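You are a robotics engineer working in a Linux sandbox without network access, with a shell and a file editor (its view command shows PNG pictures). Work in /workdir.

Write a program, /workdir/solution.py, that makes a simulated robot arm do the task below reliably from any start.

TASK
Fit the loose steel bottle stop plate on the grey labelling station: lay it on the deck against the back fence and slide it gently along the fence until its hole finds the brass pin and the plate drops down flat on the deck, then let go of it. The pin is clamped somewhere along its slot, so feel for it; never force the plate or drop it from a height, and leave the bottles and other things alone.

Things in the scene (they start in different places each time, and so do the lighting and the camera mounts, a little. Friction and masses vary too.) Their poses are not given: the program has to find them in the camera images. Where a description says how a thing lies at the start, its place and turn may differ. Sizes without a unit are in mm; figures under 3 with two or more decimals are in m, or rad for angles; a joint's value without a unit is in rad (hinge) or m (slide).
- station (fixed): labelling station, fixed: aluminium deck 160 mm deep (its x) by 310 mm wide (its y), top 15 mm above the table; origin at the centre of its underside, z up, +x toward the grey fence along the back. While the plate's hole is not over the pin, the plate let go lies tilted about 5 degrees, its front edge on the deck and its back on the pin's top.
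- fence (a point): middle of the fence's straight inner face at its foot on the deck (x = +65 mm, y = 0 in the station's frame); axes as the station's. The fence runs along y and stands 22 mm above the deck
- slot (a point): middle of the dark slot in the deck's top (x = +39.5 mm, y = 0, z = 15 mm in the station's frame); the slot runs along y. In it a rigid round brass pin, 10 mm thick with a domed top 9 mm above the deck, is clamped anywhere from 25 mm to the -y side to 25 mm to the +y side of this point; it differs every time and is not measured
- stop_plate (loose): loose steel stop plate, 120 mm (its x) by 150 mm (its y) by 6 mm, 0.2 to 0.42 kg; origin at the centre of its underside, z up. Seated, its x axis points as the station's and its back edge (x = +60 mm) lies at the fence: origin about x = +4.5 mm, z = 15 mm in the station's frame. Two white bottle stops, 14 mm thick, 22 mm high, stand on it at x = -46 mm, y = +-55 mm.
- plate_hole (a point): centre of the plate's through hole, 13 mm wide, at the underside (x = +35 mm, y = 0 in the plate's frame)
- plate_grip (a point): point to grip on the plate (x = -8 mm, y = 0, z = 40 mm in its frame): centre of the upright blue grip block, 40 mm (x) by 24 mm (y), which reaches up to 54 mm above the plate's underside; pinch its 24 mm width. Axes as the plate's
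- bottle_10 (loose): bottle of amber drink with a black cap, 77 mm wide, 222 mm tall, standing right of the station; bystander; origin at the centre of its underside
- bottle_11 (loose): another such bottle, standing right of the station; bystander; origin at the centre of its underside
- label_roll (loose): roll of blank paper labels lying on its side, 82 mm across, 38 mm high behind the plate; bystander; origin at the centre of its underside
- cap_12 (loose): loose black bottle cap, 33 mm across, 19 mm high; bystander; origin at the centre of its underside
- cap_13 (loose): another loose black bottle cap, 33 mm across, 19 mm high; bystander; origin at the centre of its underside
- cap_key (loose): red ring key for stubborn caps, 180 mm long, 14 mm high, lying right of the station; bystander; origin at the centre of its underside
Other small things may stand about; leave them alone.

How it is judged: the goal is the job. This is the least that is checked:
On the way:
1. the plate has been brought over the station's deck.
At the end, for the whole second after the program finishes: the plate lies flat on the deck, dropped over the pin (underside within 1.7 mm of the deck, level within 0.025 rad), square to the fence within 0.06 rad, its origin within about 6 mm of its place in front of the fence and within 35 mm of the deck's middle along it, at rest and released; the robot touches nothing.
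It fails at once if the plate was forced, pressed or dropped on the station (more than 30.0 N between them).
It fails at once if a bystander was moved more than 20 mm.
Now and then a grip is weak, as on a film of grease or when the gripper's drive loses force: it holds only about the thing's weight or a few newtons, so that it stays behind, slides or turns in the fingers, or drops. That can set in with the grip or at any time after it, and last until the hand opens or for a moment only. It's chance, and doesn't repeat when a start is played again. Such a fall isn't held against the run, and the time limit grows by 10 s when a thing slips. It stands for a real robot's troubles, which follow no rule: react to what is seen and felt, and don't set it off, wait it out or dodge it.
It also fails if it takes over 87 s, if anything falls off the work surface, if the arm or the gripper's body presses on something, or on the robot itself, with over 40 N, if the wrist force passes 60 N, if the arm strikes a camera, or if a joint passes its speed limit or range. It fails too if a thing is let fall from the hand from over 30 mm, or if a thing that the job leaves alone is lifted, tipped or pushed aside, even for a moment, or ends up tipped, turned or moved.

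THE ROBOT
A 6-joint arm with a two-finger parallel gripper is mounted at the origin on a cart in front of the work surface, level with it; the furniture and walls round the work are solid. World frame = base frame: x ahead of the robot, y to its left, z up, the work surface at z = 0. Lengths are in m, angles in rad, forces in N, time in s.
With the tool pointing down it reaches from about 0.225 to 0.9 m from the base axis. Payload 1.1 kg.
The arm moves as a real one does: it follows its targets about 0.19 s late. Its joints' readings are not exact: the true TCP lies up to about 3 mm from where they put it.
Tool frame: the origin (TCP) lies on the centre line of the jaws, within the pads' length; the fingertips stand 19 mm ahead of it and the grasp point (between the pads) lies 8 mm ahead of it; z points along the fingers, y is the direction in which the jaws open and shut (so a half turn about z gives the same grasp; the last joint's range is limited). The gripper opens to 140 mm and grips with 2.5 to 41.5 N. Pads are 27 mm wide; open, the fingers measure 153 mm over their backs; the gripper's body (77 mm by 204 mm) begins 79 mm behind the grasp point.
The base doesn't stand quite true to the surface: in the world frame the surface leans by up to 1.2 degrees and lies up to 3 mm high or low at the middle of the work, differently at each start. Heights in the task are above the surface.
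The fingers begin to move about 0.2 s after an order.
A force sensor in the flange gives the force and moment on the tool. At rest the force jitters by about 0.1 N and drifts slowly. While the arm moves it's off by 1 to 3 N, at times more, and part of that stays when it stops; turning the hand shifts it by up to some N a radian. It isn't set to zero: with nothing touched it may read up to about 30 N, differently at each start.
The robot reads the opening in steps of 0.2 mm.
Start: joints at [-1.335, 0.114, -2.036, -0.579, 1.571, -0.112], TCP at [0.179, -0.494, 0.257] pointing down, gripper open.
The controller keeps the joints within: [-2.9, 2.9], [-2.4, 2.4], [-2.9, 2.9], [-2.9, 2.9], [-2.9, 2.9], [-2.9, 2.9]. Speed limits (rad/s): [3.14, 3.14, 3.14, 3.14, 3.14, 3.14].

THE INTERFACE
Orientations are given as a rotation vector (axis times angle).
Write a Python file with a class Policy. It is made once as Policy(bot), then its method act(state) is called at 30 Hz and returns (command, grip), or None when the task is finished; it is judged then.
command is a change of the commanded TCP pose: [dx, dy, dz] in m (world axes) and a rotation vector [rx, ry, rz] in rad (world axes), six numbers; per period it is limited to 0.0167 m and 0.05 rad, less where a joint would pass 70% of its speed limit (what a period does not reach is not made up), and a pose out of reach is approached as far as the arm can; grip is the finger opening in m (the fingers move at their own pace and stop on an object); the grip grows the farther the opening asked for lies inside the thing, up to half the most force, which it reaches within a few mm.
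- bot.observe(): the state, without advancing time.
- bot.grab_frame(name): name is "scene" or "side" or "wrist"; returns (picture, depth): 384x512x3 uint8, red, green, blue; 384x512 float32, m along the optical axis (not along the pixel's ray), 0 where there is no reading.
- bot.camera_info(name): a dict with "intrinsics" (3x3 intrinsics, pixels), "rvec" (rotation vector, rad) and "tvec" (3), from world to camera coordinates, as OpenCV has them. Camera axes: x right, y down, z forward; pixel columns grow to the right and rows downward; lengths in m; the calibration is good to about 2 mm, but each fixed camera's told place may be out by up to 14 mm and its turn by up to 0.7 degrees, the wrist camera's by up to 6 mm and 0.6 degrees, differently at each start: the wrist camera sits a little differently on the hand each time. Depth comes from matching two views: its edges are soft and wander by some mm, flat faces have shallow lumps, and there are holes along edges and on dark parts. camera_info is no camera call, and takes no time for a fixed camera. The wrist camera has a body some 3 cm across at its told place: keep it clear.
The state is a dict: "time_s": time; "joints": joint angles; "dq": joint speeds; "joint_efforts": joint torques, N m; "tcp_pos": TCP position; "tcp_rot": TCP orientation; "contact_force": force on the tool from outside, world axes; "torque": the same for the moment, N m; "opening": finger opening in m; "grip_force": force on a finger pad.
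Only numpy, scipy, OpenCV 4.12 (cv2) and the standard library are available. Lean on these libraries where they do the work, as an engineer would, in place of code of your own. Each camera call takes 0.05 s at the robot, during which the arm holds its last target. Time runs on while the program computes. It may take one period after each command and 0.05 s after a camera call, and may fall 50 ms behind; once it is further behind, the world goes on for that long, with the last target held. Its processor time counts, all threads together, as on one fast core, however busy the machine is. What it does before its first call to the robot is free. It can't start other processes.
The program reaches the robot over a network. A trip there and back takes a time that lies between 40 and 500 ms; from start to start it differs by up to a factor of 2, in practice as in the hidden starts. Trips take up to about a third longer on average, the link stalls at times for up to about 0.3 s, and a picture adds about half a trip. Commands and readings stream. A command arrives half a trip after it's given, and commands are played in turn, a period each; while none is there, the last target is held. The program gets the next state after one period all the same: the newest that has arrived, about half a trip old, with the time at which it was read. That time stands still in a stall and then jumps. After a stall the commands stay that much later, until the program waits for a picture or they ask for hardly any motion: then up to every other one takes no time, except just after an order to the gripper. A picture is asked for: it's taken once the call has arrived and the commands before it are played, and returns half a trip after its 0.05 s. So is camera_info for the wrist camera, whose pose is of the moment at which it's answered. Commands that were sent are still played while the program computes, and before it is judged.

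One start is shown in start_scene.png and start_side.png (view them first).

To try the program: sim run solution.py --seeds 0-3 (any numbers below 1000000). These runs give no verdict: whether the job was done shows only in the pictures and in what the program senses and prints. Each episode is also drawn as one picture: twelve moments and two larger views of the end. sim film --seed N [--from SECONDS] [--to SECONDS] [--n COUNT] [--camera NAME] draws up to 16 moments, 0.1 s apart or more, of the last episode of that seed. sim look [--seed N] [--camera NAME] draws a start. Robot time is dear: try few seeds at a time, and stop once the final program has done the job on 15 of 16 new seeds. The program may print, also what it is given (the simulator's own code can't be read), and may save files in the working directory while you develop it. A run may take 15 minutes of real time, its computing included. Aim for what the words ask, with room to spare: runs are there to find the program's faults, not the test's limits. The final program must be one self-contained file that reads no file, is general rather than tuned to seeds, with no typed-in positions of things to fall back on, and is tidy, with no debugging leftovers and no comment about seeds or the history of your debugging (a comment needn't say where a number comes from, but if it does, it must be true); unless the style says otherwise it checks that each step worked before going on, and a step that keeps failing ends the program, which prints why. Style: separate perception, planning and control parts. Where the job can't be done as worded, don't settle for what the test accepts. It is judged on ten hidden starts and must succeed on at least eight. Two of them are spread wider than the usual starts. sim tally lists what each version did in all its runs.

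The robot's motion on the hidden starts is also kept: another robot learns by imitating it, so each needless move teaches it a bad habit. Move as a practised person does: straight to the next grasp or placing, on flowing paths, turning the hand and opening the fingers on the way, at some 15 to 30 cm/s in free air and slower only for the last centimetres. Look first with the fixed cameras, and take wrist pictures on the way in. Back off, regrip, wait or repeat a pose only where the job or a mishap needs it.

View /workdir/start_scene.png

View /workdir/start_side.png

```bash
cd /workdir; ls -la; sim --help; sim run --help; sim film --help; sim look --help; nproc; python3 -c "import matplotlib; print('mpl')"
```

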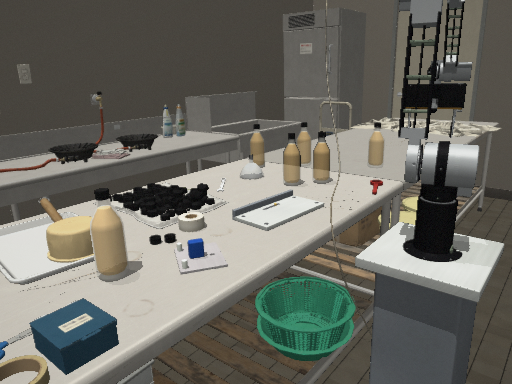

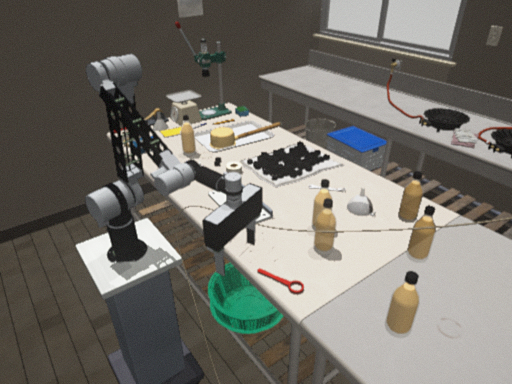

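```text
total 644
drwxr-xr-x  3 agent agent   4096 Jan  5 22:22 .
drwxr-xr-x 23 root  root    4096 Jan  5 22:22 ..
drwxr-xr-x  2 agent agent   4096 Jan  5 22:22 pics
-rw-r--r--  1 agent agent 293800 Jan  1  1970 start_scene.png
-rw-r--r--  1 agent agent 348859 Jan  1  1970 start_side.png
usage: sim [-h] {run,look,film,tally} ...

positional arguments:
  {run,look,film,tally}

options:
  -h, --help            show this help message and exit
usage: sim run [-h] [--seeds SEEDS] [--film] program

positional arguments:
  program

options:
  -h, --help     show this help message and exit
  --seeds SEEDS
  --film
usage: sim film [-h] [--seed SEED] [--from START] [--to STOP] [--n N]
                [--camera CAMERA]

options:
  -h, --help       show this help message and exit
  --seed SEED
  --from START
  --to STOP
  --n N
  --camera CAMERA
usage: sim look [-h] [--seed SEED] [--camera CAMERA]

options:
  -h, --help       show this help message and exit
  --seed SEED
  --camera CAMERA
4
Traceback (most recent call last):
  File "<string>", line 1, in <module>
    import matplotlib; print('mpl')
    ^^^^^^^^^^^^^^^^^
ModuleNotFoundError: No module named 'matplotlib'
```

```bash
cd /workdir; mkdir -p dev data; cat > dev/probe.py <<'E'
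import numpy as np, pickle, time, os
class Policy:
    def __init__(s,bot):
        s.bot=bot
    def act(s,st):
        b=s.bot; d={'state':st}
        print(st)
        for n in ('scene','side','wrist'):
            t=b.observe()['time_s']
            d[n]=(*b.grab_frame(n),b.camera_info(n))
            print(n,t,b.observe()['time_s'],d[n][2])
        i=len([f for f in os.listdir('/workdir/data') if f.startswith('p')])
        pickle.dump(d,open(f'/workdir/data/p{i}.pkl','wb'))
        return None
E
time sim run dev/probe.py --seeds 0-5; ls data pics
```

```text
seed 0: ran (2.37 s)
  peaks (forces smoothed over 0.04 s; joint_speed as a share of its limit): {'wrist_N': 0.02, 'joint_speed': 0.0}
  printed:
    {'time_s': 0.0, 'joints': array([-1.33500409,  0.11381161, -2.03571893, -0.57775355,  1.57080427,
           -0.11201937]), 'dq': array([ 0.00036293, -0.00030052, -0.00067037, -0.00019561, -0.00088371,
            0.00013626]), 'joint_efforts': array([-3.56384464e-02, -1.43843492e+01,  1.12607412e+01, -2.19041689e+00,
           -1.18447841e-02,  1.30795527e-02]), 'tcp_pos': array([ 0.17888692, -0.49335933,  0.25731316]), 'tcp_rot': array([-2.57177488e+00,  1.80318078e+00,  1.14603238e-03]), 'contact_force': array([  6.43571813,  12.29062691, -20.58177118]), 'torque': array([ 0.40553253, -0.0236622 ,  0.11349173]), 'grip_force': 0.0, 'opening': 0.139722}
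    scene 0.0 0.1917 {'intrinsics': array([[400.5427064 ,   0.        , 260.61557347],
           [  0.        , 400.5427064 , 189.58007819],
           [  0.        ,   0.        ,   1.        ]]), 'rvec': array([ 0.71157737, -2.13989105,  1.53866299]), 'tvec': array([0.42771621, 0.14671229, 1.07902314])}
    side 0.1917 0.5417 {'intrinsics': array([[385.04929033,   0.        , 255.48734871],
           [  0.        , 385.04929033, 190.2361105 ],
           [  0.        ,   0.        ,   1.        ]]), 'rvec': array([ 2.02924675, -0.69013238,  0.33946615]), 'tvec': array([-0.47346906,  0.23407121,  1.47346577])}
    wrist 0.5417 0.9917 {'intrinsics': array([[272.02483129,   0.        , 253.66050856],
           [  0.        , 272.02483129, 192.29182046],
           [  0.        ,   0.        ,   1.        ]]), 'rvec': array([-0.53070594,  3.01986381,  0.42287394]), 'tvec': array([-0.02413235,  0.46772525,  0.56134449])}
seed 1: ran (2.26 s)
  peaks (forces smoothed over 0.04 s; joint_speed as a share of its limit): {'wrist_N': 0.02, 'joint_speed': 0.0}
  printed:
    {'time_s': 0.0, 'joints': array([-1.33501025,  0.11382171, -2.03698828, -0.5777684 ,  1.57079393,
           -0.11199549]), 'dq': array([-4.54117037e-06,  1.37233117e-04, -2.70769358e-04, -2.80457039e-04,
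            9.97695090e-04,  8.87560331e-04]), 'joint_efforts': array([  0.23676103, -14.55078637,  10.30645071,  -2.17558602,
             0.04126368,   0.03080268]), 'tcp_pos': array([ 0.17875724, -0.4928428 ,  0.2567115 ]), 'tcp_rot': array([-2.57106793,  1.8027427 ,  0.0026446 ]), 'contact_force': array([  1.80850094, -11.77321324,  -5.30880437]), 'torque': array([0.03547068, 0.00097252, 0.02162408]), 'grip_force': 0.0, 'opening': 0.139722}
    scene 0.0 0.1917 {'intrinsics': array([[400.5427064 ,   0.        , 260.61557347],
           [  0.        , 400.5427064 , 189.58007819],
           [  0.        ,   0.        ,   1.        ]]), 'rvec': array([ 0.77914432, -2.12239178,  1.54796243]), 'tvec': array([0.4808216 , 0.15982192, 1.07061993])}
    side 0.1917 0.4417 {'intrinsics': array([[385.04929033,   0.        , 255.48734871],
           [  0.        , 385.04929033, 190.2361105 ],
           [  0.        ,   0.        ,   1.        ]]), 'rvec': array([ 2.07895614, -0.69277206,  0.33390569]), 'tvec': array([-0.49411198,  0.2181083 ,  1.48333071])}
    wrist 0.4417 0.8833 {'intrinsics': array([[272.02483129,   0.        , 253.66050856],
           [  0.        , 272.02483129, 192.29182046],
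           [  0.        ,   0.        ,   1.        ]]), 'rvec': array([-0.53064717,  3.01950955,  0.42482379]), 'tvec': array([-0.0240427 ,  0.46687402,  0.56116414])}
seed 2: ran (2.27 s)
  peaks (forces smoothed over 0.04 s; joint_speed as a share of its limit): {'wrist_N': 0.01, 'joint_speed': 0.0}
  printed:
    {'time_s': 0.0, 'joints': array([-1.33497886,  0.11382225, -2.03698928, -0.57775812,  1.57080017,
           -0.11198806]), 'dq': array([-3.65688955e-04, -3.77808748e-04, -5.44568193e-04,  3.13860125e-05,
            5.87862607e-04, -6.77686400e-04]), 'joint_efforts': array([-9.81817634e-02, -1.44194177e+01,  1.03503488e+01, -2.18991008e+00,
           -1.30537126e-02, -2.38942438e-02]), 'tcp_pos': array([ 0.17877339, -0.49283433,  0.25670917]), 'tcp_rot': array([-2.5710793 ,  1.80270475,  0.00265206]), 'contact_force': array([ -0.48188672,  -4.44012065, -17.67767606]), 'torque': array([ 0.10313385, -0.2648594 ,  0.06483836]), 'grip_force': 0.0, 'opening': 0.139722}
    scene 0.0 0.2583 {'intrinsics': array([[400.5427064 ,   0.        , 260.61557347],
           [  0.        , 400.5427064 , 189.58007819],
           [  0.        ,   0.        ,   1.        ]]), 'rvec': array([ 0.75488074, -2.13108568,  1.53445255]), 'tvec': array([0.43883186, 0.14599003, 1.080314  ])}
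    side 0.2583 0.4833 {'intrinsics': array([[385.04929033,   0.        , 255.48734871],
           [  0.        , 385.04929033, 190.2361105 ],
           [  0.        ,   0.        ,   1.        ]]), 'rvec': array([ 2.02134553, -0.66252447,  0.34907162]), 'tvec': array([-0.48566046,  0.26620032,  1.46648462])}
    wrist 0.4833 0.9 {'intrinsics': array([[272.02483129,   0.        , 253.66050856],
           [  0.        , 272.02483129, 192.29182046],
           [  0.        ,   0.        ,   1.        ]]), 'rvec': array([-0.53068128,  3.01951385,  0.42484022]), 'tvec': array([-0.02404629,  0.46687057,  0.56116589])}
seed 3: ran (2.6 s)
  peaks (forces smoothed over 0.04 s; joint_speed as a share of its limit): {'wrist_N': 0.02, 'joint_speed': 0.0}
  printed:
    {'time_s': 0.0, 'joints': array([-1.33497956,  0.11382033, -2.03698829, -0.57775888,  1.57083173,
           -0.11200011]), 'dq': array([-0.00024786,  0.00021995,  0.00018458,  0.00081627,  0.00034923,
           -0.00027846]), 'joint_efforts': array([-2.60960750e-01, -1.46569900e+01,  1.02683270e+01, -2.14355864e+00,
           -1.00401003e-02, -5.02433789e-03]), 'tcp_pos': array([ 0.17877975, -0.49283343,  0.25671076]), 'tcp_rot': array([-2.57107215,  1.80267803,  0.0026149 ]), 'contact_force': array([5.81833059, 0.02528805, 0.63844721]), 'torque': array([-0.01096815, -0.07420684,  0.05215655]), 'grip_force': 0.0, 'opening': 0.139722}
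    scene 0.0 0.2583 {'intrinsics': array([[400.5427064 ,   0.        , 260.61557347],
           [  0.        , 400.5427064 , 189.58007819],
           [  0.        ,   0.        ,   1.        ]]), 'rvec': array([ 0.77124204, -2.09285782,  1.57169829]), 'tvec': array([0.45813782, 0.16976852, 1.07580174])}
    side 0.2583 0.625 {'intrinsics': array([[385.04929033,   0.        , 255.48734871],
           [  0.        , 385.04929033, 190.2361105 ],
           [  0.        ,   0.        ,   1.        ]]), 'rvec': array([ 2.06183526, -0.62299072,  0.40606984]), 'tvec': array([-0.49738248,  0.19249674,  1.4686778 ])}
    wrist 0.625 1.2 {'intrinsics': array([[272.02483129,   0.        , 253.66050856],
           [  0.        , 272.02483129, 192.29182046],
           [  0.        ,   0.        ,   1.        ]]), 'rvec': array([-0.53069699,  3.01952267,  0.42482673]), 'tvec': array([-0.02403314,  0.46687686,  0.56116412])}
seed 4: ran (2.42 s)
  peaks (forces smoothed over 0.04 s; joint_speed as a share of its limit): {'wrist_N': 0.02, 'joint_speed': 0.0}
  printed:
    {'time_s': 0.0, 'joints': array([-1.33500603,  0.11447747, -2.03698165, -0.57775355,  1.57079904,
           -0.11200063]), 'dq': array([-1.59149044e-04,  2.58522021e-04, -5.35944108e-04, -4.08120151e-04,
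           -2.31780335e-04, -3.91523766e-05]), 'joint_efforts': array([  0.18431203, -12.74799666,  10.25668161,  -2.16426749,
            -0.02517584,  -0.01793255]), 'tcp_pos': array([ 0.17876198, -0.49284847,  0.25637072]), 'tcp_rot': array([-2.5707127 ,  1.8024757 ,  0.00342012]), 'contact_force': array([-14.53572455,  -1.26002472,  -4.37138254]), 'torque': array([-0.06590973,  0.39767325,  0.11698132]), 'grip_force': 0.0, 'opening': 0.139722}
    scene 0.0 0.2333 {'intrinsics': array([[400.5427064 ,   0.        , 260.61557347],
           [  0.        , 400.5427064 , 189.58007819],
           [  0.        ,   0.        ,   1.        ]]), 'rvec': array([ 0.78888538, -2.13662431,  1.55764609]), 'tvec': array([0.46126129, 0.17882856, 1.0985844 ])}
    side 0.2333 0.5333 {'intrinsics': array([[385.04929033,   0.        , 255.48734871],
           [  0.        , 385.04929033, 190.2361105 ],
           [  0.        ,   0.        ,   1.        ]]), 'rvec': array([ 2.06854915, -0.66002382,  0.36422878]), 'tvec': array([-0.49738618,  0.23543926,  1.48341149])}
    wrist 0.5333 1.025 {'intrinsics': array([[272.02483129,   0.        , 253.66050856],
           [  0.        , 272.02483129, 192.29182046],
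           [  0.        ,   0.        ,   1.        ]]), 'rvec': array([-0.5306345 ,  3.01932795,  0.42584517]), 'tvec': array([-0.02402001,  0.46671747,  0.56111845])}
seed 5: ran (2.28 s)
  peaks (forces smoothed over 0.04 s; joint_speed as a share of its limit): {'wrist_N': 0.02, 'joint_speed': 0.0}
  printed:
    {'time_s': 0.0, 'joints': array([-1.33498831,  0.11381274, -2.03699698, -0.57777259,  1.57081158,
           -0.11201226]), 'dq': array([-3.07286806e-05,  3.64761193e-04, -2.56834714e-04, -7.08491720e-04,
            1.95813721e-04, -3.99018401e-04]), 'joint_efforts': array([ -0.07666733, -14.4377083 ,  10.33454326,  -2.16502919,
            -0.04863111,   0.01522734]), 'tcp_pos': array([ 0.17877105, -0.4928352 ,  0.25671272]), 'tcp_rot': array([-2.57109442,  1.80268708,  0.002621  ]), 'contact_force': array([  2.77970663, -14.4443039 ,  -2.83615991]), 'torque': array([-0.99094878, -0.10824133, -0.42810518]), 'grip_force': 0.0, 'opening': 0.139722}
    scene 0.0 0.1167 {'intrinsics': array([[400.5427064 ,   0.        , 260.61557347],
           [  0.        , 400.5427064 , 189.58007819],
           [  0.        ,   0.        ,   1.        ]]), 'rvec': array([ 0.75075422, -2.09509162,  1.5520585 ]), 'tvec': array([0.48434347, 0.17820215, 1.07696553])}
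    side 0.1167 0.5417 {'intrinsics': array([[385.04929033,   0.        , 255.48734871],
           [  0.        , 385.04929033, 190.2361105 ],
           [  0.        ,   0.        ,   1.        ]]), 'rvec': array([ 2.03111652, -0.65141985,  0.32709546]), 'tvec': array([-0.46751437,  0.24164172,  1.48276789])}
    wrist 0.5417 0.9 {'intrinsics': array([[272.02483129,   0.        , 253.66050856],
           [  0.        , 272.02483129, 192.29182046],
           [  0.        ,   0.        ,   1.        ]]), 'rvec': array([-0.53067871,  3.01951153,  0.42484392]), 'tvec': array([-0.02404622,  0.4668685 ,  0.56116638])}
6 run
data:
p0.pkl
p1.pkl
p2.pkl
p3.pkl
p4.pkl
p5.pkl

pics:

real	0m14.114s
user	0m0.032s
sys	0m0.000s
```

```bash
cd /workdir; cat > dev/v.py <<'E'
import numpy as np, pickle, cv2
from scipy.spatial.transform import Rotation as R
def cloud(dep,ci):
    K=ci['intrinsics'];v,u=np.mgrid[:384,:512]
    P=np.stack([(u-K[0,2])/K[0,0]*dep,(v-K[1,2])/K[1,1]*dep,dep],-1)
    return (P-ci['tvec'])@R.from_rotvec(ci['rvec']).as_matrix()
if __name__=='__main__':
  rows=[];tops=[]
  for i in range(6):
    d=pickle.load(open(f'data/p{i}.pkl','rb'))
    for n in('scene','side','wrist'):
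        ci=d[n][2];Rm=R.from_rotvec(ci['rvec']).as_matrix();c=-Rm.T@ci['tvec']
        if n=='wrist':
            T=R.from_rotvec(d['state']['tcp_rot']).as_matrix()
            print('cam in tool',T.T@(c-d['state']['tcp_pos']),(T.T@Rm.T).round(3),T.round(2)) if i<2 else 0
        else: print(n,c)
    im,dep,ci=d['scene'];P=cloud(dep,ci)
    h=cv2.applyColorMap(np.clip((P[...,2]+.03)/.1*255,0,255).astype('u1'),cv2.COLORMAP_JET);h[dep==0]=0
    rows.append(np.hstack([cv2.resize(x[160:310,110:400],None,fx=3,fy=3,interpolation=cv2.INTER_NEAREST) for x in(im[...,::-1],h)]))
    top=np.zeros((500,300,3),'u1');m=(dep>0)&(P[...,2]>-.05)&(P[...,2]<.3)
    for p,c in zip(P[m],im[m]):
        cv2.circle(top,(int((p[0]-.1)/.003),int(250-p[1]/.003)),1,[int(x) for x in c[::-1]],-1)
    tops.append(top)
  cv2.imwrite('pics/a.png',np.vstack(rows[:3]));cv2.imwrite('pics/b.png',np.hstack(tops))
  cv2.imwrite('pics/c.png',np.hstack([d['wrist'][0][...,::-1],d['side'][0][...,::-1]]))
E
python3 dev/v.py
```

View /workdir/pics/a.png

View /workdir/pics/b.png

View /workdir/pics/c.png

```text
scene [-0.29055559  1.03154713  0.48213359]
side [-0.24362025 -1.20823352  0.96856944]
cam in tool [ 0.07886268  0.0248533  -0.15416658] [[-0.    -0.962 -0.273]
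 [ 1.     0.    -0.001]
 [ 0.001 -0.273  0.962]] [[ 0.34 -0.94 -0.  ]
 [-0.94 -0.34  0.  ]
 [-0.   -0.   -1.  ]]
scene [-0.2542007   1.0532512   0.47854301]
side [-0.23090125 -1.19343588  1.00716597]
cam in tool [ 0.07886186  0.02483561 -0.1541654 ] [[-0.    -0.962 -0.273]
 [ 1.     0.    -0.001]
 [ 0.001 -0.273  0.962]] [[ 0.34 -0.94 -0.  ]
 [-0.94 -0.34  0.  ]
 [-0.   -0.   -1.  ]]
scene [-0.28148047  1.02667875  0.48523815]
side [-0.26494116 -1.20942437  0.95768603]
scene [-0.28602673  1.04894317  0.46256666]
side [-0.28515871 -1.1991447   0.96031001]
scene [-0.27075149  1.05652934  0.48645526]
side [-0.24055462 -1.22220826  0.96119793]
scene [-0.26520271  1.06179188  0.50387978]
side [-0.24703788 -1.1924806   1.01009734]
```

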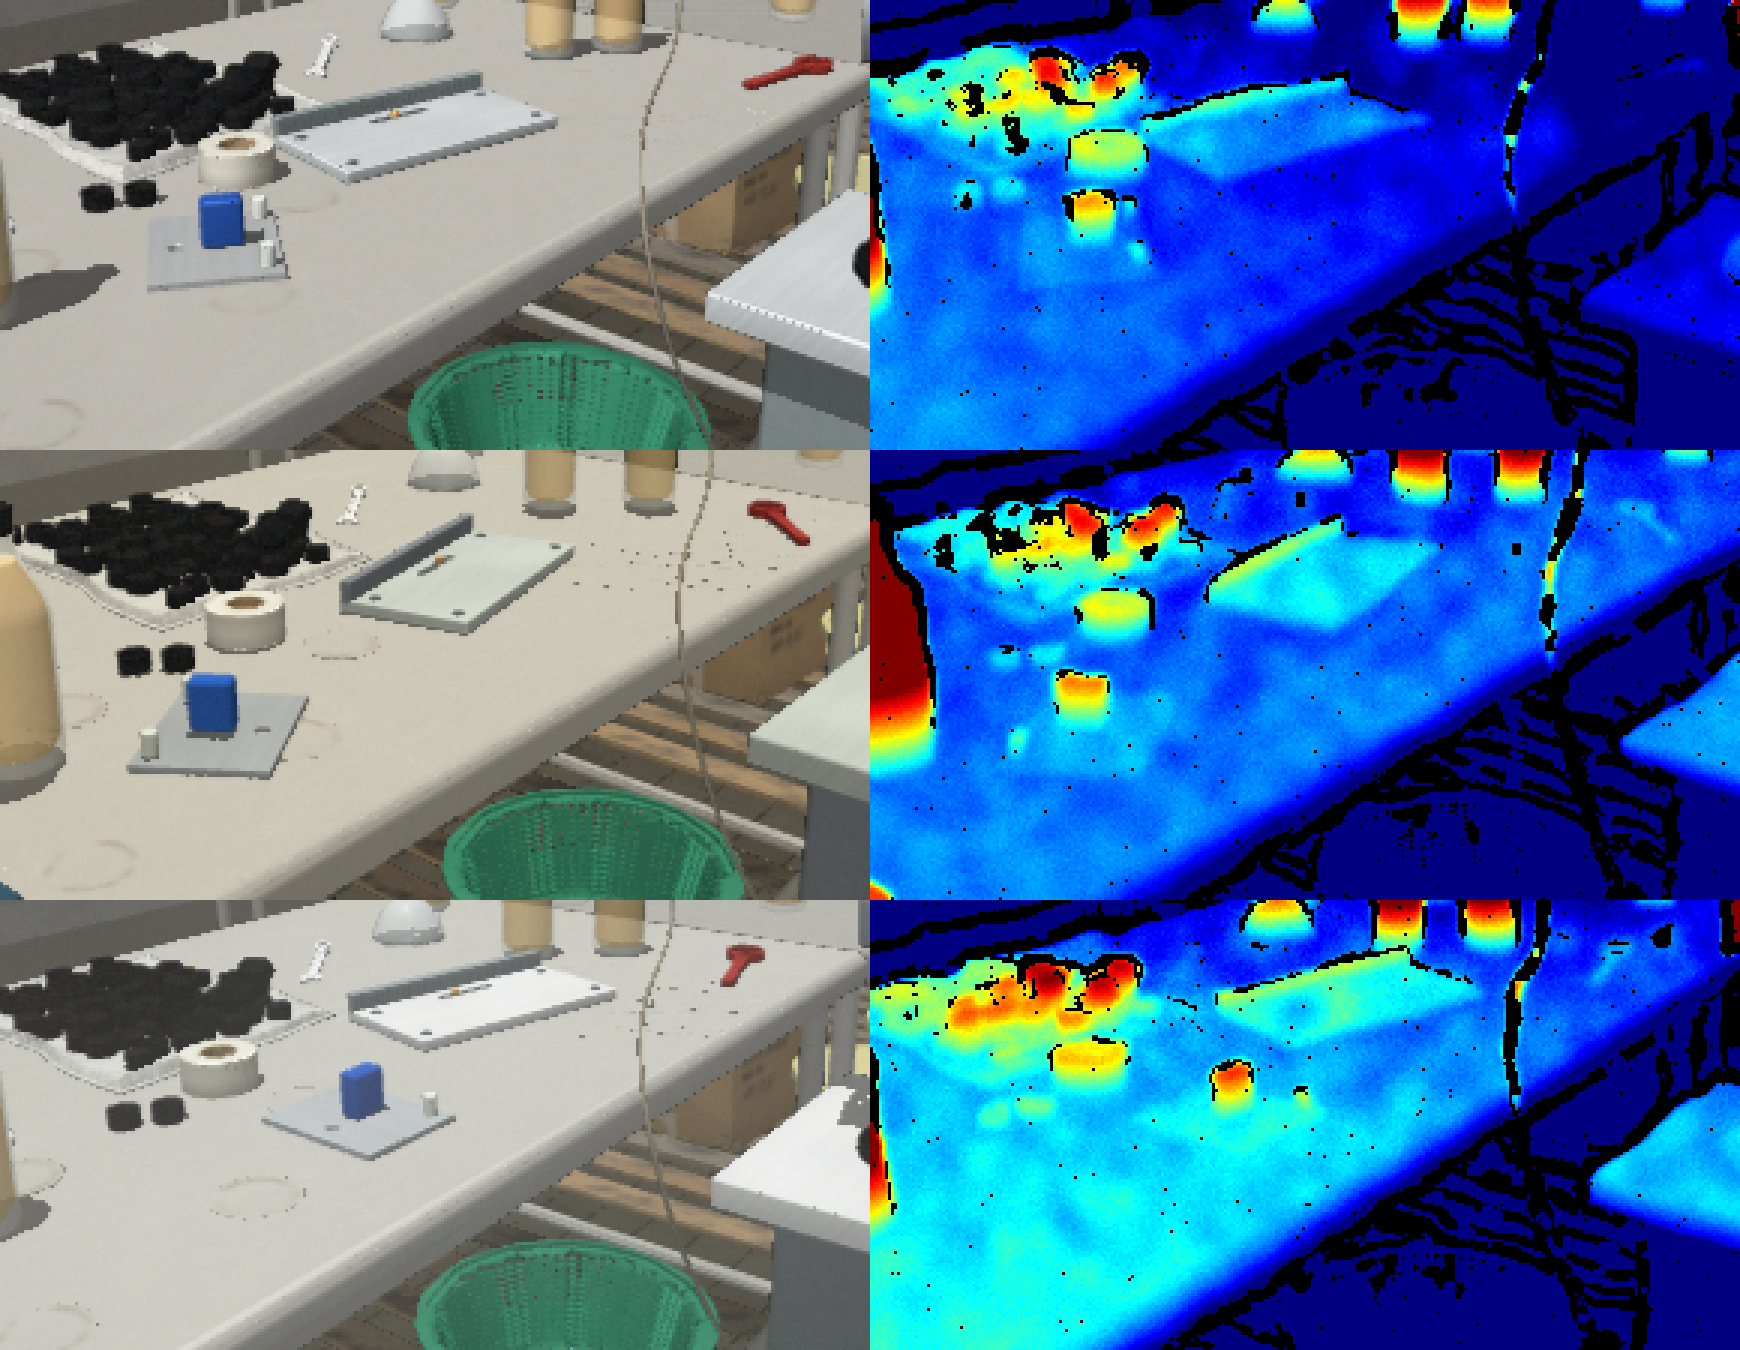

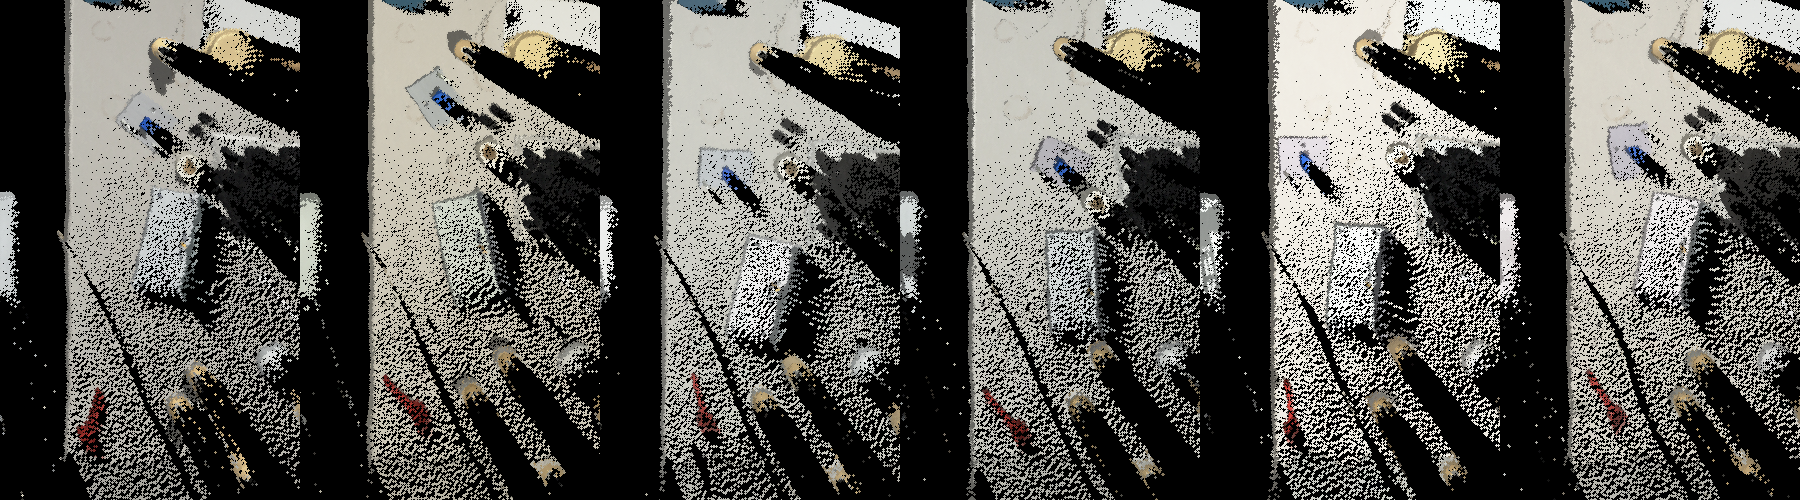

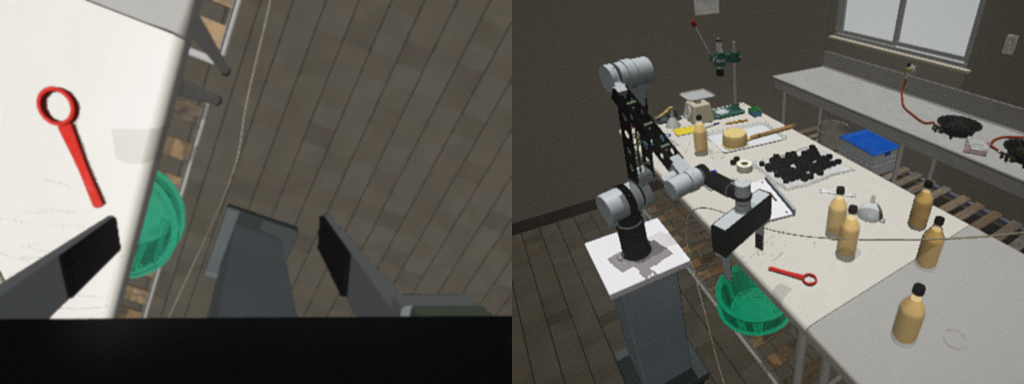

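```bash
cd /workdir; cat > dev/v2.py <<'E'
from v import *
rows=[]
for i in range(6):
    d=pickle.load(open(f'data/p{i}.pkl','rb'));r=[]
    im,dep,ci=d['scene'];P=cloud(dep,ci)
    hsv=cv2.cvtColor(im,cv2.COLOR_RGB2HSV)
    m=cv2.inRange(hsv,(95,110,40),(130,255,255))
    n,l,s,c=cv2.connectedComponentsWithStats(m)
    for k in range(1,n):
        mm=(l==k)&(dep>0)
        if s[k,4]>20 and mm.any():
            p=np.median(P[mm],0);print(i,s[k],p.round(3),np.median(hsv[l==k],0))
            if 150<s[k,4]<400 and p[1]<.6:b=p
    for n,w in(('scene',50),('side',25)):
        im,dep,ci=d[n]
        u,v=cv2.projectPoints(b[None].astype(float),ci['rvec'],ci['tvec'],ci['intrinsics'],None)[0].ravel().astype(int)
        r.append(cv2.resize(im[v-w//2:v+w*4//5,u-w:u+w,::-1],(500,325),interpolation=cv2.INTER_NEAREST))
    rows.append(np.vstack(r))
    if i<2:
        im,dep,ci=d['scene']
        for v in(190,220,240):
            row=np.where(dep[v,315:350]>0,dep[v,315:350],9);u=315+row.argmin();print('cord',P[v,u],dep[v,315:350].round(2))
cv2.imwrite('pics/a.png',np.vstack([np.hstack(rows[:3]),np.hstack(rows[3:])]))
E
python3 dev/v2.py; sim look --seed 7; sim tally
```

View /workdir/pics/a.png

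```text
0 [176 224  15  19 251] [0.525 0.388 0.022] [110. 194. 144.]
0 [   9  291   89   76 3851] [0.348 0.815 0.049] [101. 126.  96.]
cord [ 0.42551246 -0.22221967  0.00881617] [1.61 1.6  1.6  1.62 1.62 1.62 1.62 1.62 1.61 1.59 0.   0.   0.   1.5
 1.56 1.59 1.61 1.61 1.61 1.62 1.61 1.62 1.62 1.62 1.62 1.62 1.63 1.62
 1.63 1.62 1.63 1.62 1.62 1.62 1.62]
cord [ 0.3187044   0.00116392 -0.0117459 ] [1.3  1.3  1.3  1.3  1.3  1.29 1.28 0.   0.   1.28 1.29 1.3  1.3  1.3
 1.3  1.31 1.31 1.31 1.31 1.32 1.32 1.33 1.33 1.33 1.34 1.35 1.35 1.36
 1.36 1.37 1.38 1.39 1.41 1.43 0.  ]
cord [ 0.30481609  0.05630687 -0.05707222] [1.24 0.   0.   0.   0.   0.   0.   0.   0.   0.   0.   0.   0.   0.
 0.   2.51 2.53 2.52 2.5  2.51 2.51 2.51 2.5  2.49 2.48 2.47 2.47 2.46
 2.46 2.46 2.46 2.45 2.44 2.44 2.45]
1 [172 235  17  19 294] [0.505 0.467 0.027] [109. 190. 126.]
1 [  31  288   88   74 3620] [0.359 0.81  0.046] [100. 119.  74.]
1 [  0 327   9  18  94] [0.502 0.885 0.001] [104.  161.  139.5]
cord [ 0.43246433 -0.21179006  0.02284749] [1.59 1.57 1.57 1.58 1.58 1.57 1.57 1.57 1.57 1.57 1.57 1.57 1.56 1.57
 1.57 1.58 1.57 1.59 1.59 1.58 1.59 1.57 1.54 1.48 0.   0.   0.   1.56
 1.59 1.59 1.59 1.59 1.59 1.59 1.6 ]
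cord [0.30155342 0.02903635 0.01280067] [1.27 1.27 1.28 1.28 1.28 1.28 1.27 1.28 1.28 1.28 1.27 1.28 1.28 1.28
 1.29 1.28 1.28 1.28 1.28 1.27 1.24 1.23 0.   0.   1.28 1.29 1.3  1.29
 1.3  1.3  1.31 1.32 1.32 1.33 1.34]
cord [ 0.31297412  0.12645126 -0.02343323] [1.18 1.18 1.18 1.19 1.2  1.2  1.2  1.21 1.22 1.23 1.25 0.   0.   0.
 1.6  1.77 1.95 0.   0.   0.   0.   0.   0.   0.   0.   0.   0.   0.
 2.47 2.49 2.51 2.51 2.53 2.5  2.5 ]
2 [224 214  13  19 164] [0.468 0.243 0.036] [112.  124.5 134.5]
2 [ 39 334  19  10  44] [0.335 0.822 0.068] [102. 111. 114.]
3 [207 210  14  17 198] [0.569 0.26  0.035] [109. 190.  94.]
3 [  17  289   88   75 3785] [0.353 0.814 0.048] [101. 124.  97.]
4 [253 228  14  20 222] [0.4   0.281 0.042] [110. 195.  97.]
4 [  33  294   87   74 3668] [0.358 0.811 0.064] [101. 127.  69.]
4 [  0 334  11  19 118] [0.497 0.891 0.022] [105.  168.5 170. ]
5 [216 217  13  19 189] [0.49  0.313 0.042] [111. 120. 115.]
5 [  27  289   87   75 3708] [0.35  0.813 0.056] [101.  127.  102.5]
5 [  0 328   4   7  21] [0.502 0.879 0.007] [105. 164. 150.]
picture: /workdir/pics/look_1.png
version 1, dev/probe.py: 6 runs, on seeds 0-5; peak wrist force 0 N, highest fall 0 mm, largest shift of a thing to be left alone 0 mm
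The program as it stands hasn't run.
```

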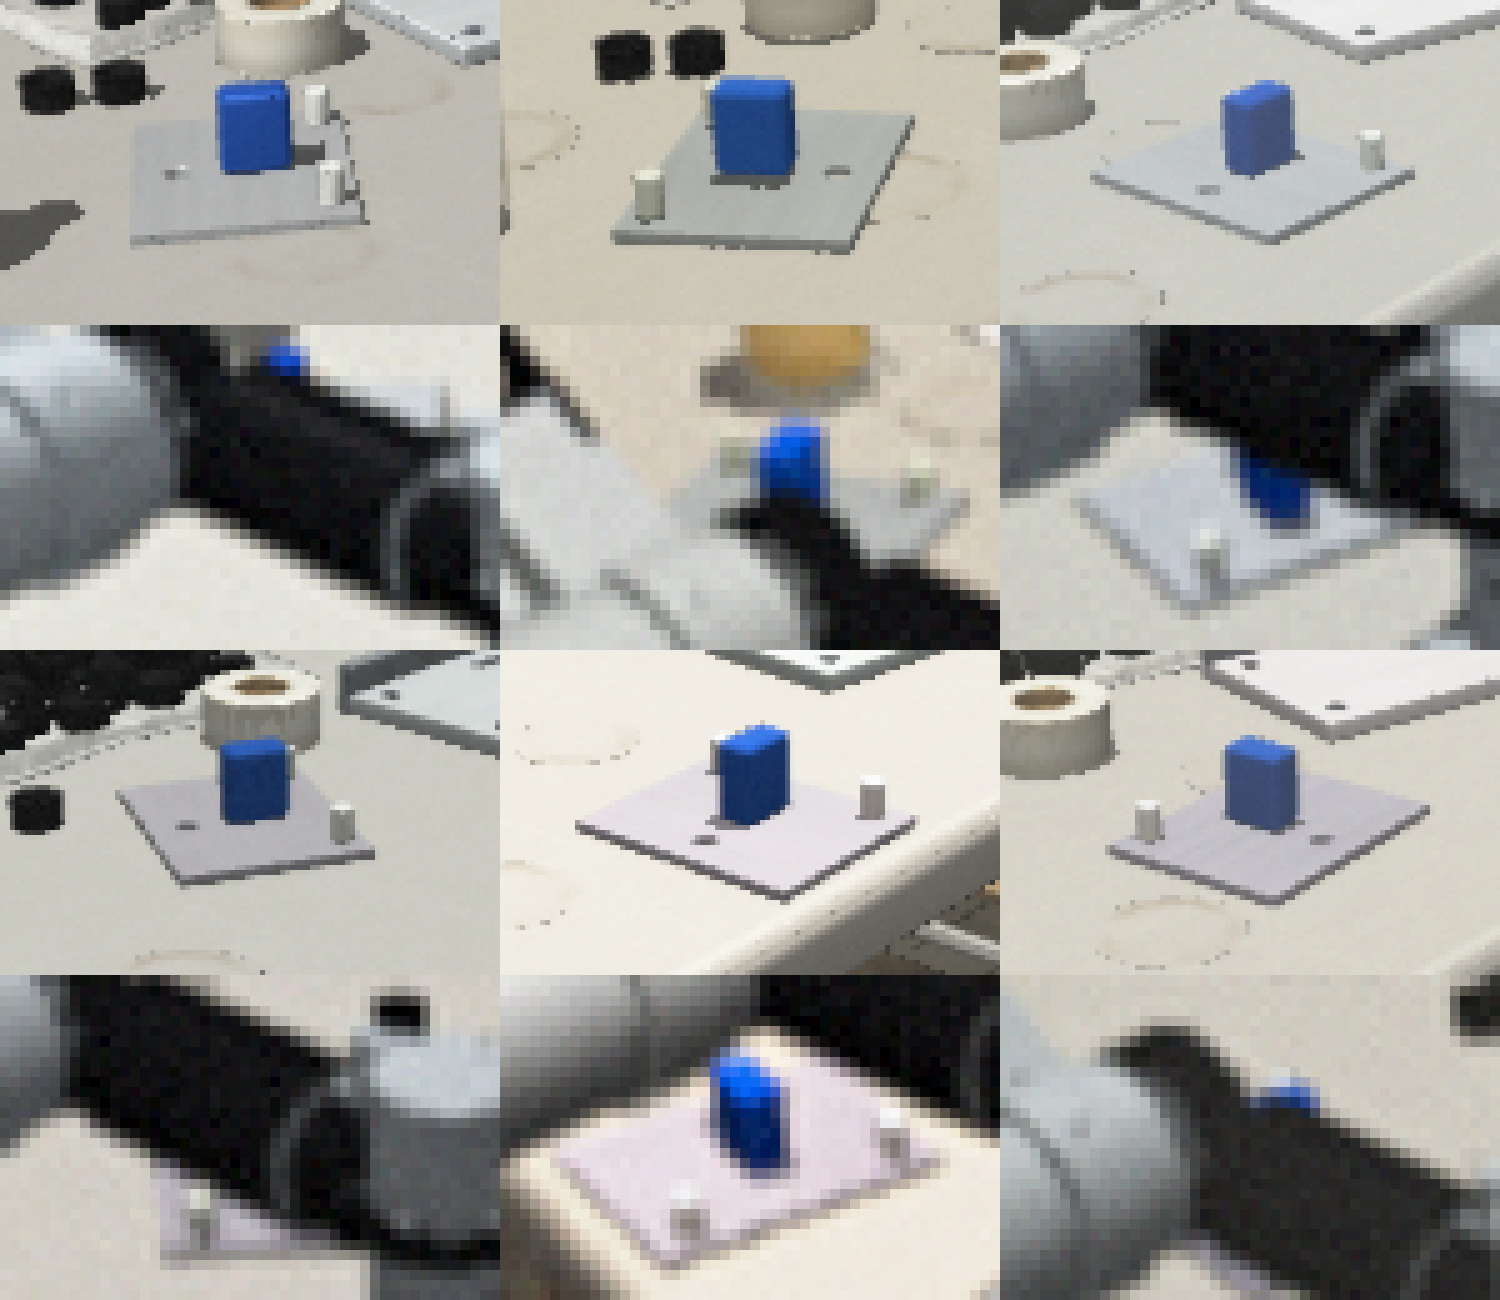

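```bash
cd /workdir; cat > dev/base.py <<'E'
import cv2
import numpy as np
from scipy.interpolate import BSpline
from scipy.ndimage import gaussian_filter1d, map_coordinates
from scipy.optimize import least_squares
from scipy.spatial.transform import Rotation

DT = 1 / 30
UP = np.array([0.0, 0.0, 1.0])

# The parts, in their own frames (m).
PLATE_X, PLATE_Y, PLATE_TOP = 0.060, 0.075, 0.006
HOLE_X, HOLE_R = 0.035, 0.0065
GRIP = np.array([-0.008, 0.0, 0.040])
BLOCK_X, BLOCK_Y, BLOCK_TOP = 0.020, 0.012, 0.054
STOP_X, STOP_Y, STOP_R, STOP_TOP = -0.046, 0.055, 0.007, 0.028
DECK_X, DECK_Y, DECK_TOP = 0.080, 0.155, 0.015
FENCE_X, FENCE_TOP = 0.065, 0.037
PIN_X, PIN_R, PIN_TOP, PIN_RANGE = 0.0395, 0.005, 0.024, 0.025


class Pose:
    """A rigid transform; `@` applies it to another pose or to points."""

    def __init__(self, p=(0.0, 0.0, 0.0), R=np.eye(3)):
        self.p, self.R = np.array(p, float), np.array(R, float)

    def __matmul__(self, other):
        if isinstance(other, Pose):
            return Pose(self @ other.p, self.R @ other.R)
        return np.asarray(other) @ self.R.T + self.p

    def inv(self):
        return Pose(-self.p @ self.R, self.R.T)

    def shifted(self, offset):
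        return Pose(self.p + offset, self.R)

    @property
    def yaw(self):
        return np.arctan2(self.R[1, 0], self.R[0, 0])


def turn(rotvec):
    return Rotation.from_rotvec(rotvec).as_matrix()


def rotvec(R):
    return Rotation.from_matrix(R).as_rotvec()


def unit(v):
    return v / np.linalg.norm(v, axis=-1, keepdims=True)


def wrap(angle):
    return (angle + np.pi) % (2 * np.pi) - np.pi


def axes(normal, yaw):
    """Axes with z along `normal` and x heading `yaw`."""
    x = unit(np.cross([-np.sin(yaw), np.cos(yaw), 0.0], normal))
    return np.column_stack([x, np.cross(normal, x), normal])


def box(x0, x1, half_y, *heights):
    return np.array([(x, y, z) for z in heights
                     for x, y in ((x0, -half_y), (x1, -half_y), (x1, half_y), (x0, half_y))])


def circle(x, y, radius, *heights, n=12):
    return np.array([(x + radius * np.cos(a), y + radius * np.sin(a), z)
                     for z in heights for a in np.arange(n) * 2 * np.pi / n])


BLOCK = box(GRIP[0] - BLOCK_X, GRIP[0] + BLOCK_X, BLOCK_Y, PLATE_TOP, BLOCK_TOP)
SLAB = box(-PLATE_X, PLATE_X, PLATE_Y, 0.0, PLATE_TOP)
HOLE = circle(HOLE_X, 0.0, HOLE_R, PLATE_TOP)
STOPS = [circle(STOP_X, y, STOP_R, PLATE_TOP, STOP_TOP) for y in (-STOP_Y, STOP_Y)]


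class View:
    """A colour and depth picture with the pose of the camera that took it."""

    def __init__(self, rgb, depth, K, camera):
        self.rgb, self.depth, self.K, self.camera = rgb, depth, K, camera
        self.valid = depth > 0
        v, u = np.indices(depth.shape)
        self.points = self.rays(np.stack([u, v], -1)) * depth[..., None] + camera.p
        self.hsv = cv2.cvtColor(rgb, cv2.COLOR_RGB2HSV)
        # Steel and table differ more in tint than in brightness, so tint counts triple.
        self.colour = cv2.cvtColor(rgb.astype(np.float32), cv2.COLOR_RGB2YCrCb) * np.float32([1, 3, 3])

    def rays(self, pixels):
        xy = (pixels - self.K[:2, 2]) / self.K.diagonal()[:2]
        return xy @ self.camera.R.T[:2] + self.camera.R[:, 2]

    def project(self, points):
        local = (points - self.camera.p) @ self.camera.R
        return local[..., :2] / local[..., 2:] * self.K.diagonal()[:2] + self.K[:2, 2]

    def on_plane(self, pixels, frame, height):
        """Where the pixels' rays meet the plane z = height of `frame`."""
        rays, normal = self.rays(pixels), frame.R[:, 2]
        reach = ((frame.p - self.camera.p) @ normal + height) / (rays @ normal)
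        return self.camera.p + rays * np.asarray(reach)[..., None]


def fit_plane(points, bands):
    """A frame on the dominant, roughly level plane, fitted to ever narrower bands of points."""
    A = np.column_stack([points[:, :2], np.ones(len(points))])
    coef = np.array([0.0, 0.0, np.median(points[:, 2])])
    for band in bands:
        near = np.abs(A @ coef - points[:, 2]) < band
        coef = np.linalg.lstsq(A[near], points[near, 2], rcond=None)[0]
    return Pose((0, 0, coef[2]), axes(unit(np.array([-coef[0], -coef[1], 1.0])), 0.0))


def in_reach(points):
    radius = np.hypot(points[..., 0], points[..., 1])
    return (radius > 0.225) & (radius < 0.9) & (points[..., 0] > 0)


def find_table(view):
    points = view.points[::2, ::2][view.valid[::2, ::2]]
    return fit_plane(points[in_reach(points) & (np.abs(points[:, 2]) < 0.06)], (0.025, 0.015, 0.008, 0.005, 0.005))


def silhouette(view, points, corner, image, label):
    hull = cv2.convexHull(np.round((view.project(points) - corner) * 16).astype(np.int32))
    return cv2.fillConvexPoly(image, hull, label, shift=4)


def blue_blobs(view, table):
    """Blue patches of about the grip block's size near the table: (mask, centroid, place)."""
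    blue = cv2.inRange(view.hsv, (103, 90, 30), (125, 255, 255))
    count, labels, stats, centroids = cv2.connectedComponentsWithStats(blue)
    for k in np.flatnonzero(stats[1:, cv2.CC_STAT_AREA] > 25) + 1:
        mask = labels == k
        seen = mask & view.valid
        if seen.sum() < 5:
            continue
        place = np.median(view.points[seen], axis=0)
        area = stats[k, cv2.CC_STAT_AREA] * (np.median(view.depth[seen]) / view.K[0, 0]) ** 2
        if in_reach(place) and 0 < (table.inv() @ place)[2] < 0.15 and 5e-4 < area < 45e-4:
            yield mask, centroids[k], place


def match_plate(view, mask, centroid, support):
    """Turn a drawing of the plate, lying on `support`, about a blue patch: (score, best pose)."""
    middle = BLOCK.mean(axis=0)
    centre = view.on_plane(centroid, support, middle[2])
    around = view.project(Pose(centre, support.R) @ circle(0, 0, 0.125, -0.03, 0.03))
    size = np.array(mask.shape[::-1])
    low, high = (np.clip(f(around, axis=0), 0, size).astype(int) for f in (np.min, np.max))
    crop = np.s_[low[1]:high[1], low[0]:high[0]]
    colour, blue = view.colour[crop], mask[crop]
    ground = view.on_plane(np.stack(np.mgrid[crop][::-1], -1), support, PLATE_TOP)
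    radius = np.linalg.norm((ground - centre) @ support.R[:, :2], axis=-1)
    off_steel, off_ground = (np.linalg.norm(colour - np.median(colour[zone & ~blue], axis=0), axis=-1)
                             for zone in (radius < 0.06, (radius > 0.09) & (radius < 0.125)))
    marked = np.clip(np.minimum(off_steel, off_ground) / 12 - 1, -1, 1)
    steel = np.minimum(np.clip((off_ground - off_steel) / 8, -1, 1), np.maximum(-marked, -0.3) + 0.0)
    evidence = [e.astype(np.float32) for e in (steel, marked, 2.0 * blue - 1)]

    def drawn(yaw):
        pose = Pose(centre, axes(support.R[:, 2], yaw)) @ Pose(-middle)
        labels = np.full(blue.shape, 255, np.uint8)
        for part, label in ((SLAB, 1), (SLAB[4:], 0), (HOLE, 1), (STOPS[0], 1), (STOPS[1], 1), (BLOCK, 2)):
            silhouette(view, pose @ part, low, labels, label)
        return sum(e[labels == k].sum() for k, e in enumerate(evidence)) / np.count_nonzero(labels < 255), pose

    r=[drawn(y) for y in np.radians(np.arange(0, 360, 4))]
    global DBG; DBG=np.array([x[0] for x in r])
    return max(r, key=lambda found: found[0])


def spot_plate(view, table):
    """The plate's rough pose on the table, or None."""
    matches = [match_plate(view, mask, centroid, table) for mask, centroid, _ in blue_blobs(view, table)]
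    return max(matches, key=lambda found: found[0], default=(0, None))[1]


def spot_station(view, table):
    """The station's rough pose: where the height map shows a deck-sized step with a fence behind."""
    cell, corner, shape = 0.006, np.array([0.1, -0.75]), (150, 250)
    points = table.inv() @ view.points[view.valid]
    index = np.round((points[:, :2] - corner) / cell).astype(int)
    keep = ((index >= 0) & (index < shape)).all(axis=1) & (points[:, 2] > -0.02)
    flat = np.ravel_multi_index(index[keep].T, shape)
    total, count = (cv2.blur(np.bincount(flat, w, np.prod(shape)).reshape(shape).astype(np.float32), (3, 3))
                    for w in (points[keep, 2], None))
    height, seen = total / np.maximum(count, 0.01), count > 0.01
    raised = np.clip(height / (DECK_TOP / 2) - 1, -1, 1) * seen
    decklike = np.minimum(raised, np.clip((0.032 - height) / 0.006, -1, 1))

    def summed(evidence, yaw, *outlines):
        kernel = np.zeros((71, 71), np.float32)
        for outline, weight in zip(outlines, (1, 0)):
            pixels = (outline @ turn(UP * yaw).T)[:, 1::-1] / cell + 35
            cv2.fillConvexPoly(kernel, np.round(pixels * 16).astype(np.int32), weight, shift=4)
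        return cv2.filter2D(evidence, -1, kernel, borderType=cv2.BORDER_CONSTANT)

    deck = box(-DECK_X, FENCE_X, DECK_Y, 0)
    apron = box(-DECK_X - 0.025, FENCE_X, DECK_Y + 0.025, 0)
    yaws = np.radians(np.arange(-60, 61, 3))
    scores = np.array([summed(decklike, yaw, deck) - summed(raised, yaw, apron, deck) for yaw in yaws])
    k, *cells = np.unravel_index(scores.argmax(), scores.shape)
    global DBG; DBG=scores* cell ** 2/(0.145*.31)
    return table @ Pose((*(corner + np.array(cells) * cell), 0), turn(UP * yaws[k]))

def camera_pose(info):
    return Pose(info["tvec"], turn(info["rvec"])).inv()
E
cat > dev/t1.py <<'E'
import base,pickle,time
from base import *
out=[]
for i in range(6):
    d=pickle.load(open(f'data/p{i}.pkl','rb'));im,dep,ci=d['scene']
    t=time.process_time();v=View(im,dep,ci['intrinsics'],camera_pose(ci));tb=find_table(v);pl=spot_plate(v,tb);D=base.DBG;k=D.argmax();t1=time.process_time()
    st=spot_station(v,tb);S=base.DBG.max(0).copy();a,b=np.unravel_index(S.argmax(),S.shape);m=S.max();S[max(a-25,0):a+25,max(b-40,0):b+40]=0
    print(i,tb.R[:,2].round(3),pl.p.round(3),round(pl.yaw,2),D[[k,(k+22)%90,(k+45)%90,(k+67)%90]].round(2),st.p.round(3),round(st.yaw,2),m,S.max(),t1-t,time.process_time()-t1)
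    I=cv2.resize(im[...,::-1],None,fx=3,fy=3,interpolation=cv2.INTER_CUBIC)
    for P in(pl@SLAB[4:],pl@HOLE,st@box(-.08,.065,.155,.015)):
        cv2.polylines(I,[((v.project(P)*3+1)*16).astype('i4')],True,(0,0,255),1,shift=4)
    out.append(I[480:900,380:1080])
cv2.imwrite('pics/a.png',np.vstack([np.hstack(out[k:k+2]) for k in(0,2,4)]))
E
python3 dev/t1.py
```

View /workdir/pics/a.png

```text
0 [-0.014 -0.026  1.   ] [ 0.536  0.391 -0.009] 0.91 [0.56 0.2  0.21 0.05] [ 0.61   0.018 -0.018] -0.26 0.90526044 0.21662144 0.04030567100000004 0.47357418399999995
1 [ 0.006 -0.004  1.   ] [ 0.504  0.459 -0.006] -2.51 [0.54 0.18 0.18 0.21] [ 0.61   0.006 -0.008] 0.21 0.84921026 0.17527746 0.034140685999999976 0.46573671100000014
2 [ 0.001 -0.019  1.   ] [0.474 0.241 0.002] 1.47 [0.57 0.28 0.22 0.23] [ 0.592 -0.126 -0.005] -0.26 0.958336 0.15436995 0.029691324000000074 0.4650206909999999
3 [-0.03   0.001  1.   ] [0.579 0.263 0.003] 1.12 [0.58 0.28 0.2  0.2 ] [ 0.628 -0.096  0.005] 0.05 0.8658666 0.20688012 0.028594412999999985 0.46286930800000015
4 [ 0.001 -0.013  1.   ] [0.407 0.281 0.008] 1.61 [0.62 0.27 0.25 0.24] [ 0.574 -0.084  0.004] -0.1 1.040257 0.08476017 0.03197597600000002 0.46620957500000015
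5 [0.01  0.004 1.   ] [0.487 0.302 0.007] -3.07 [0.56 0.2  0.21 0.23] [0.616 0.006 0.007] -0.16 0.8876308 0.23930576 0.032200292999999824 0.4646062390000001
```

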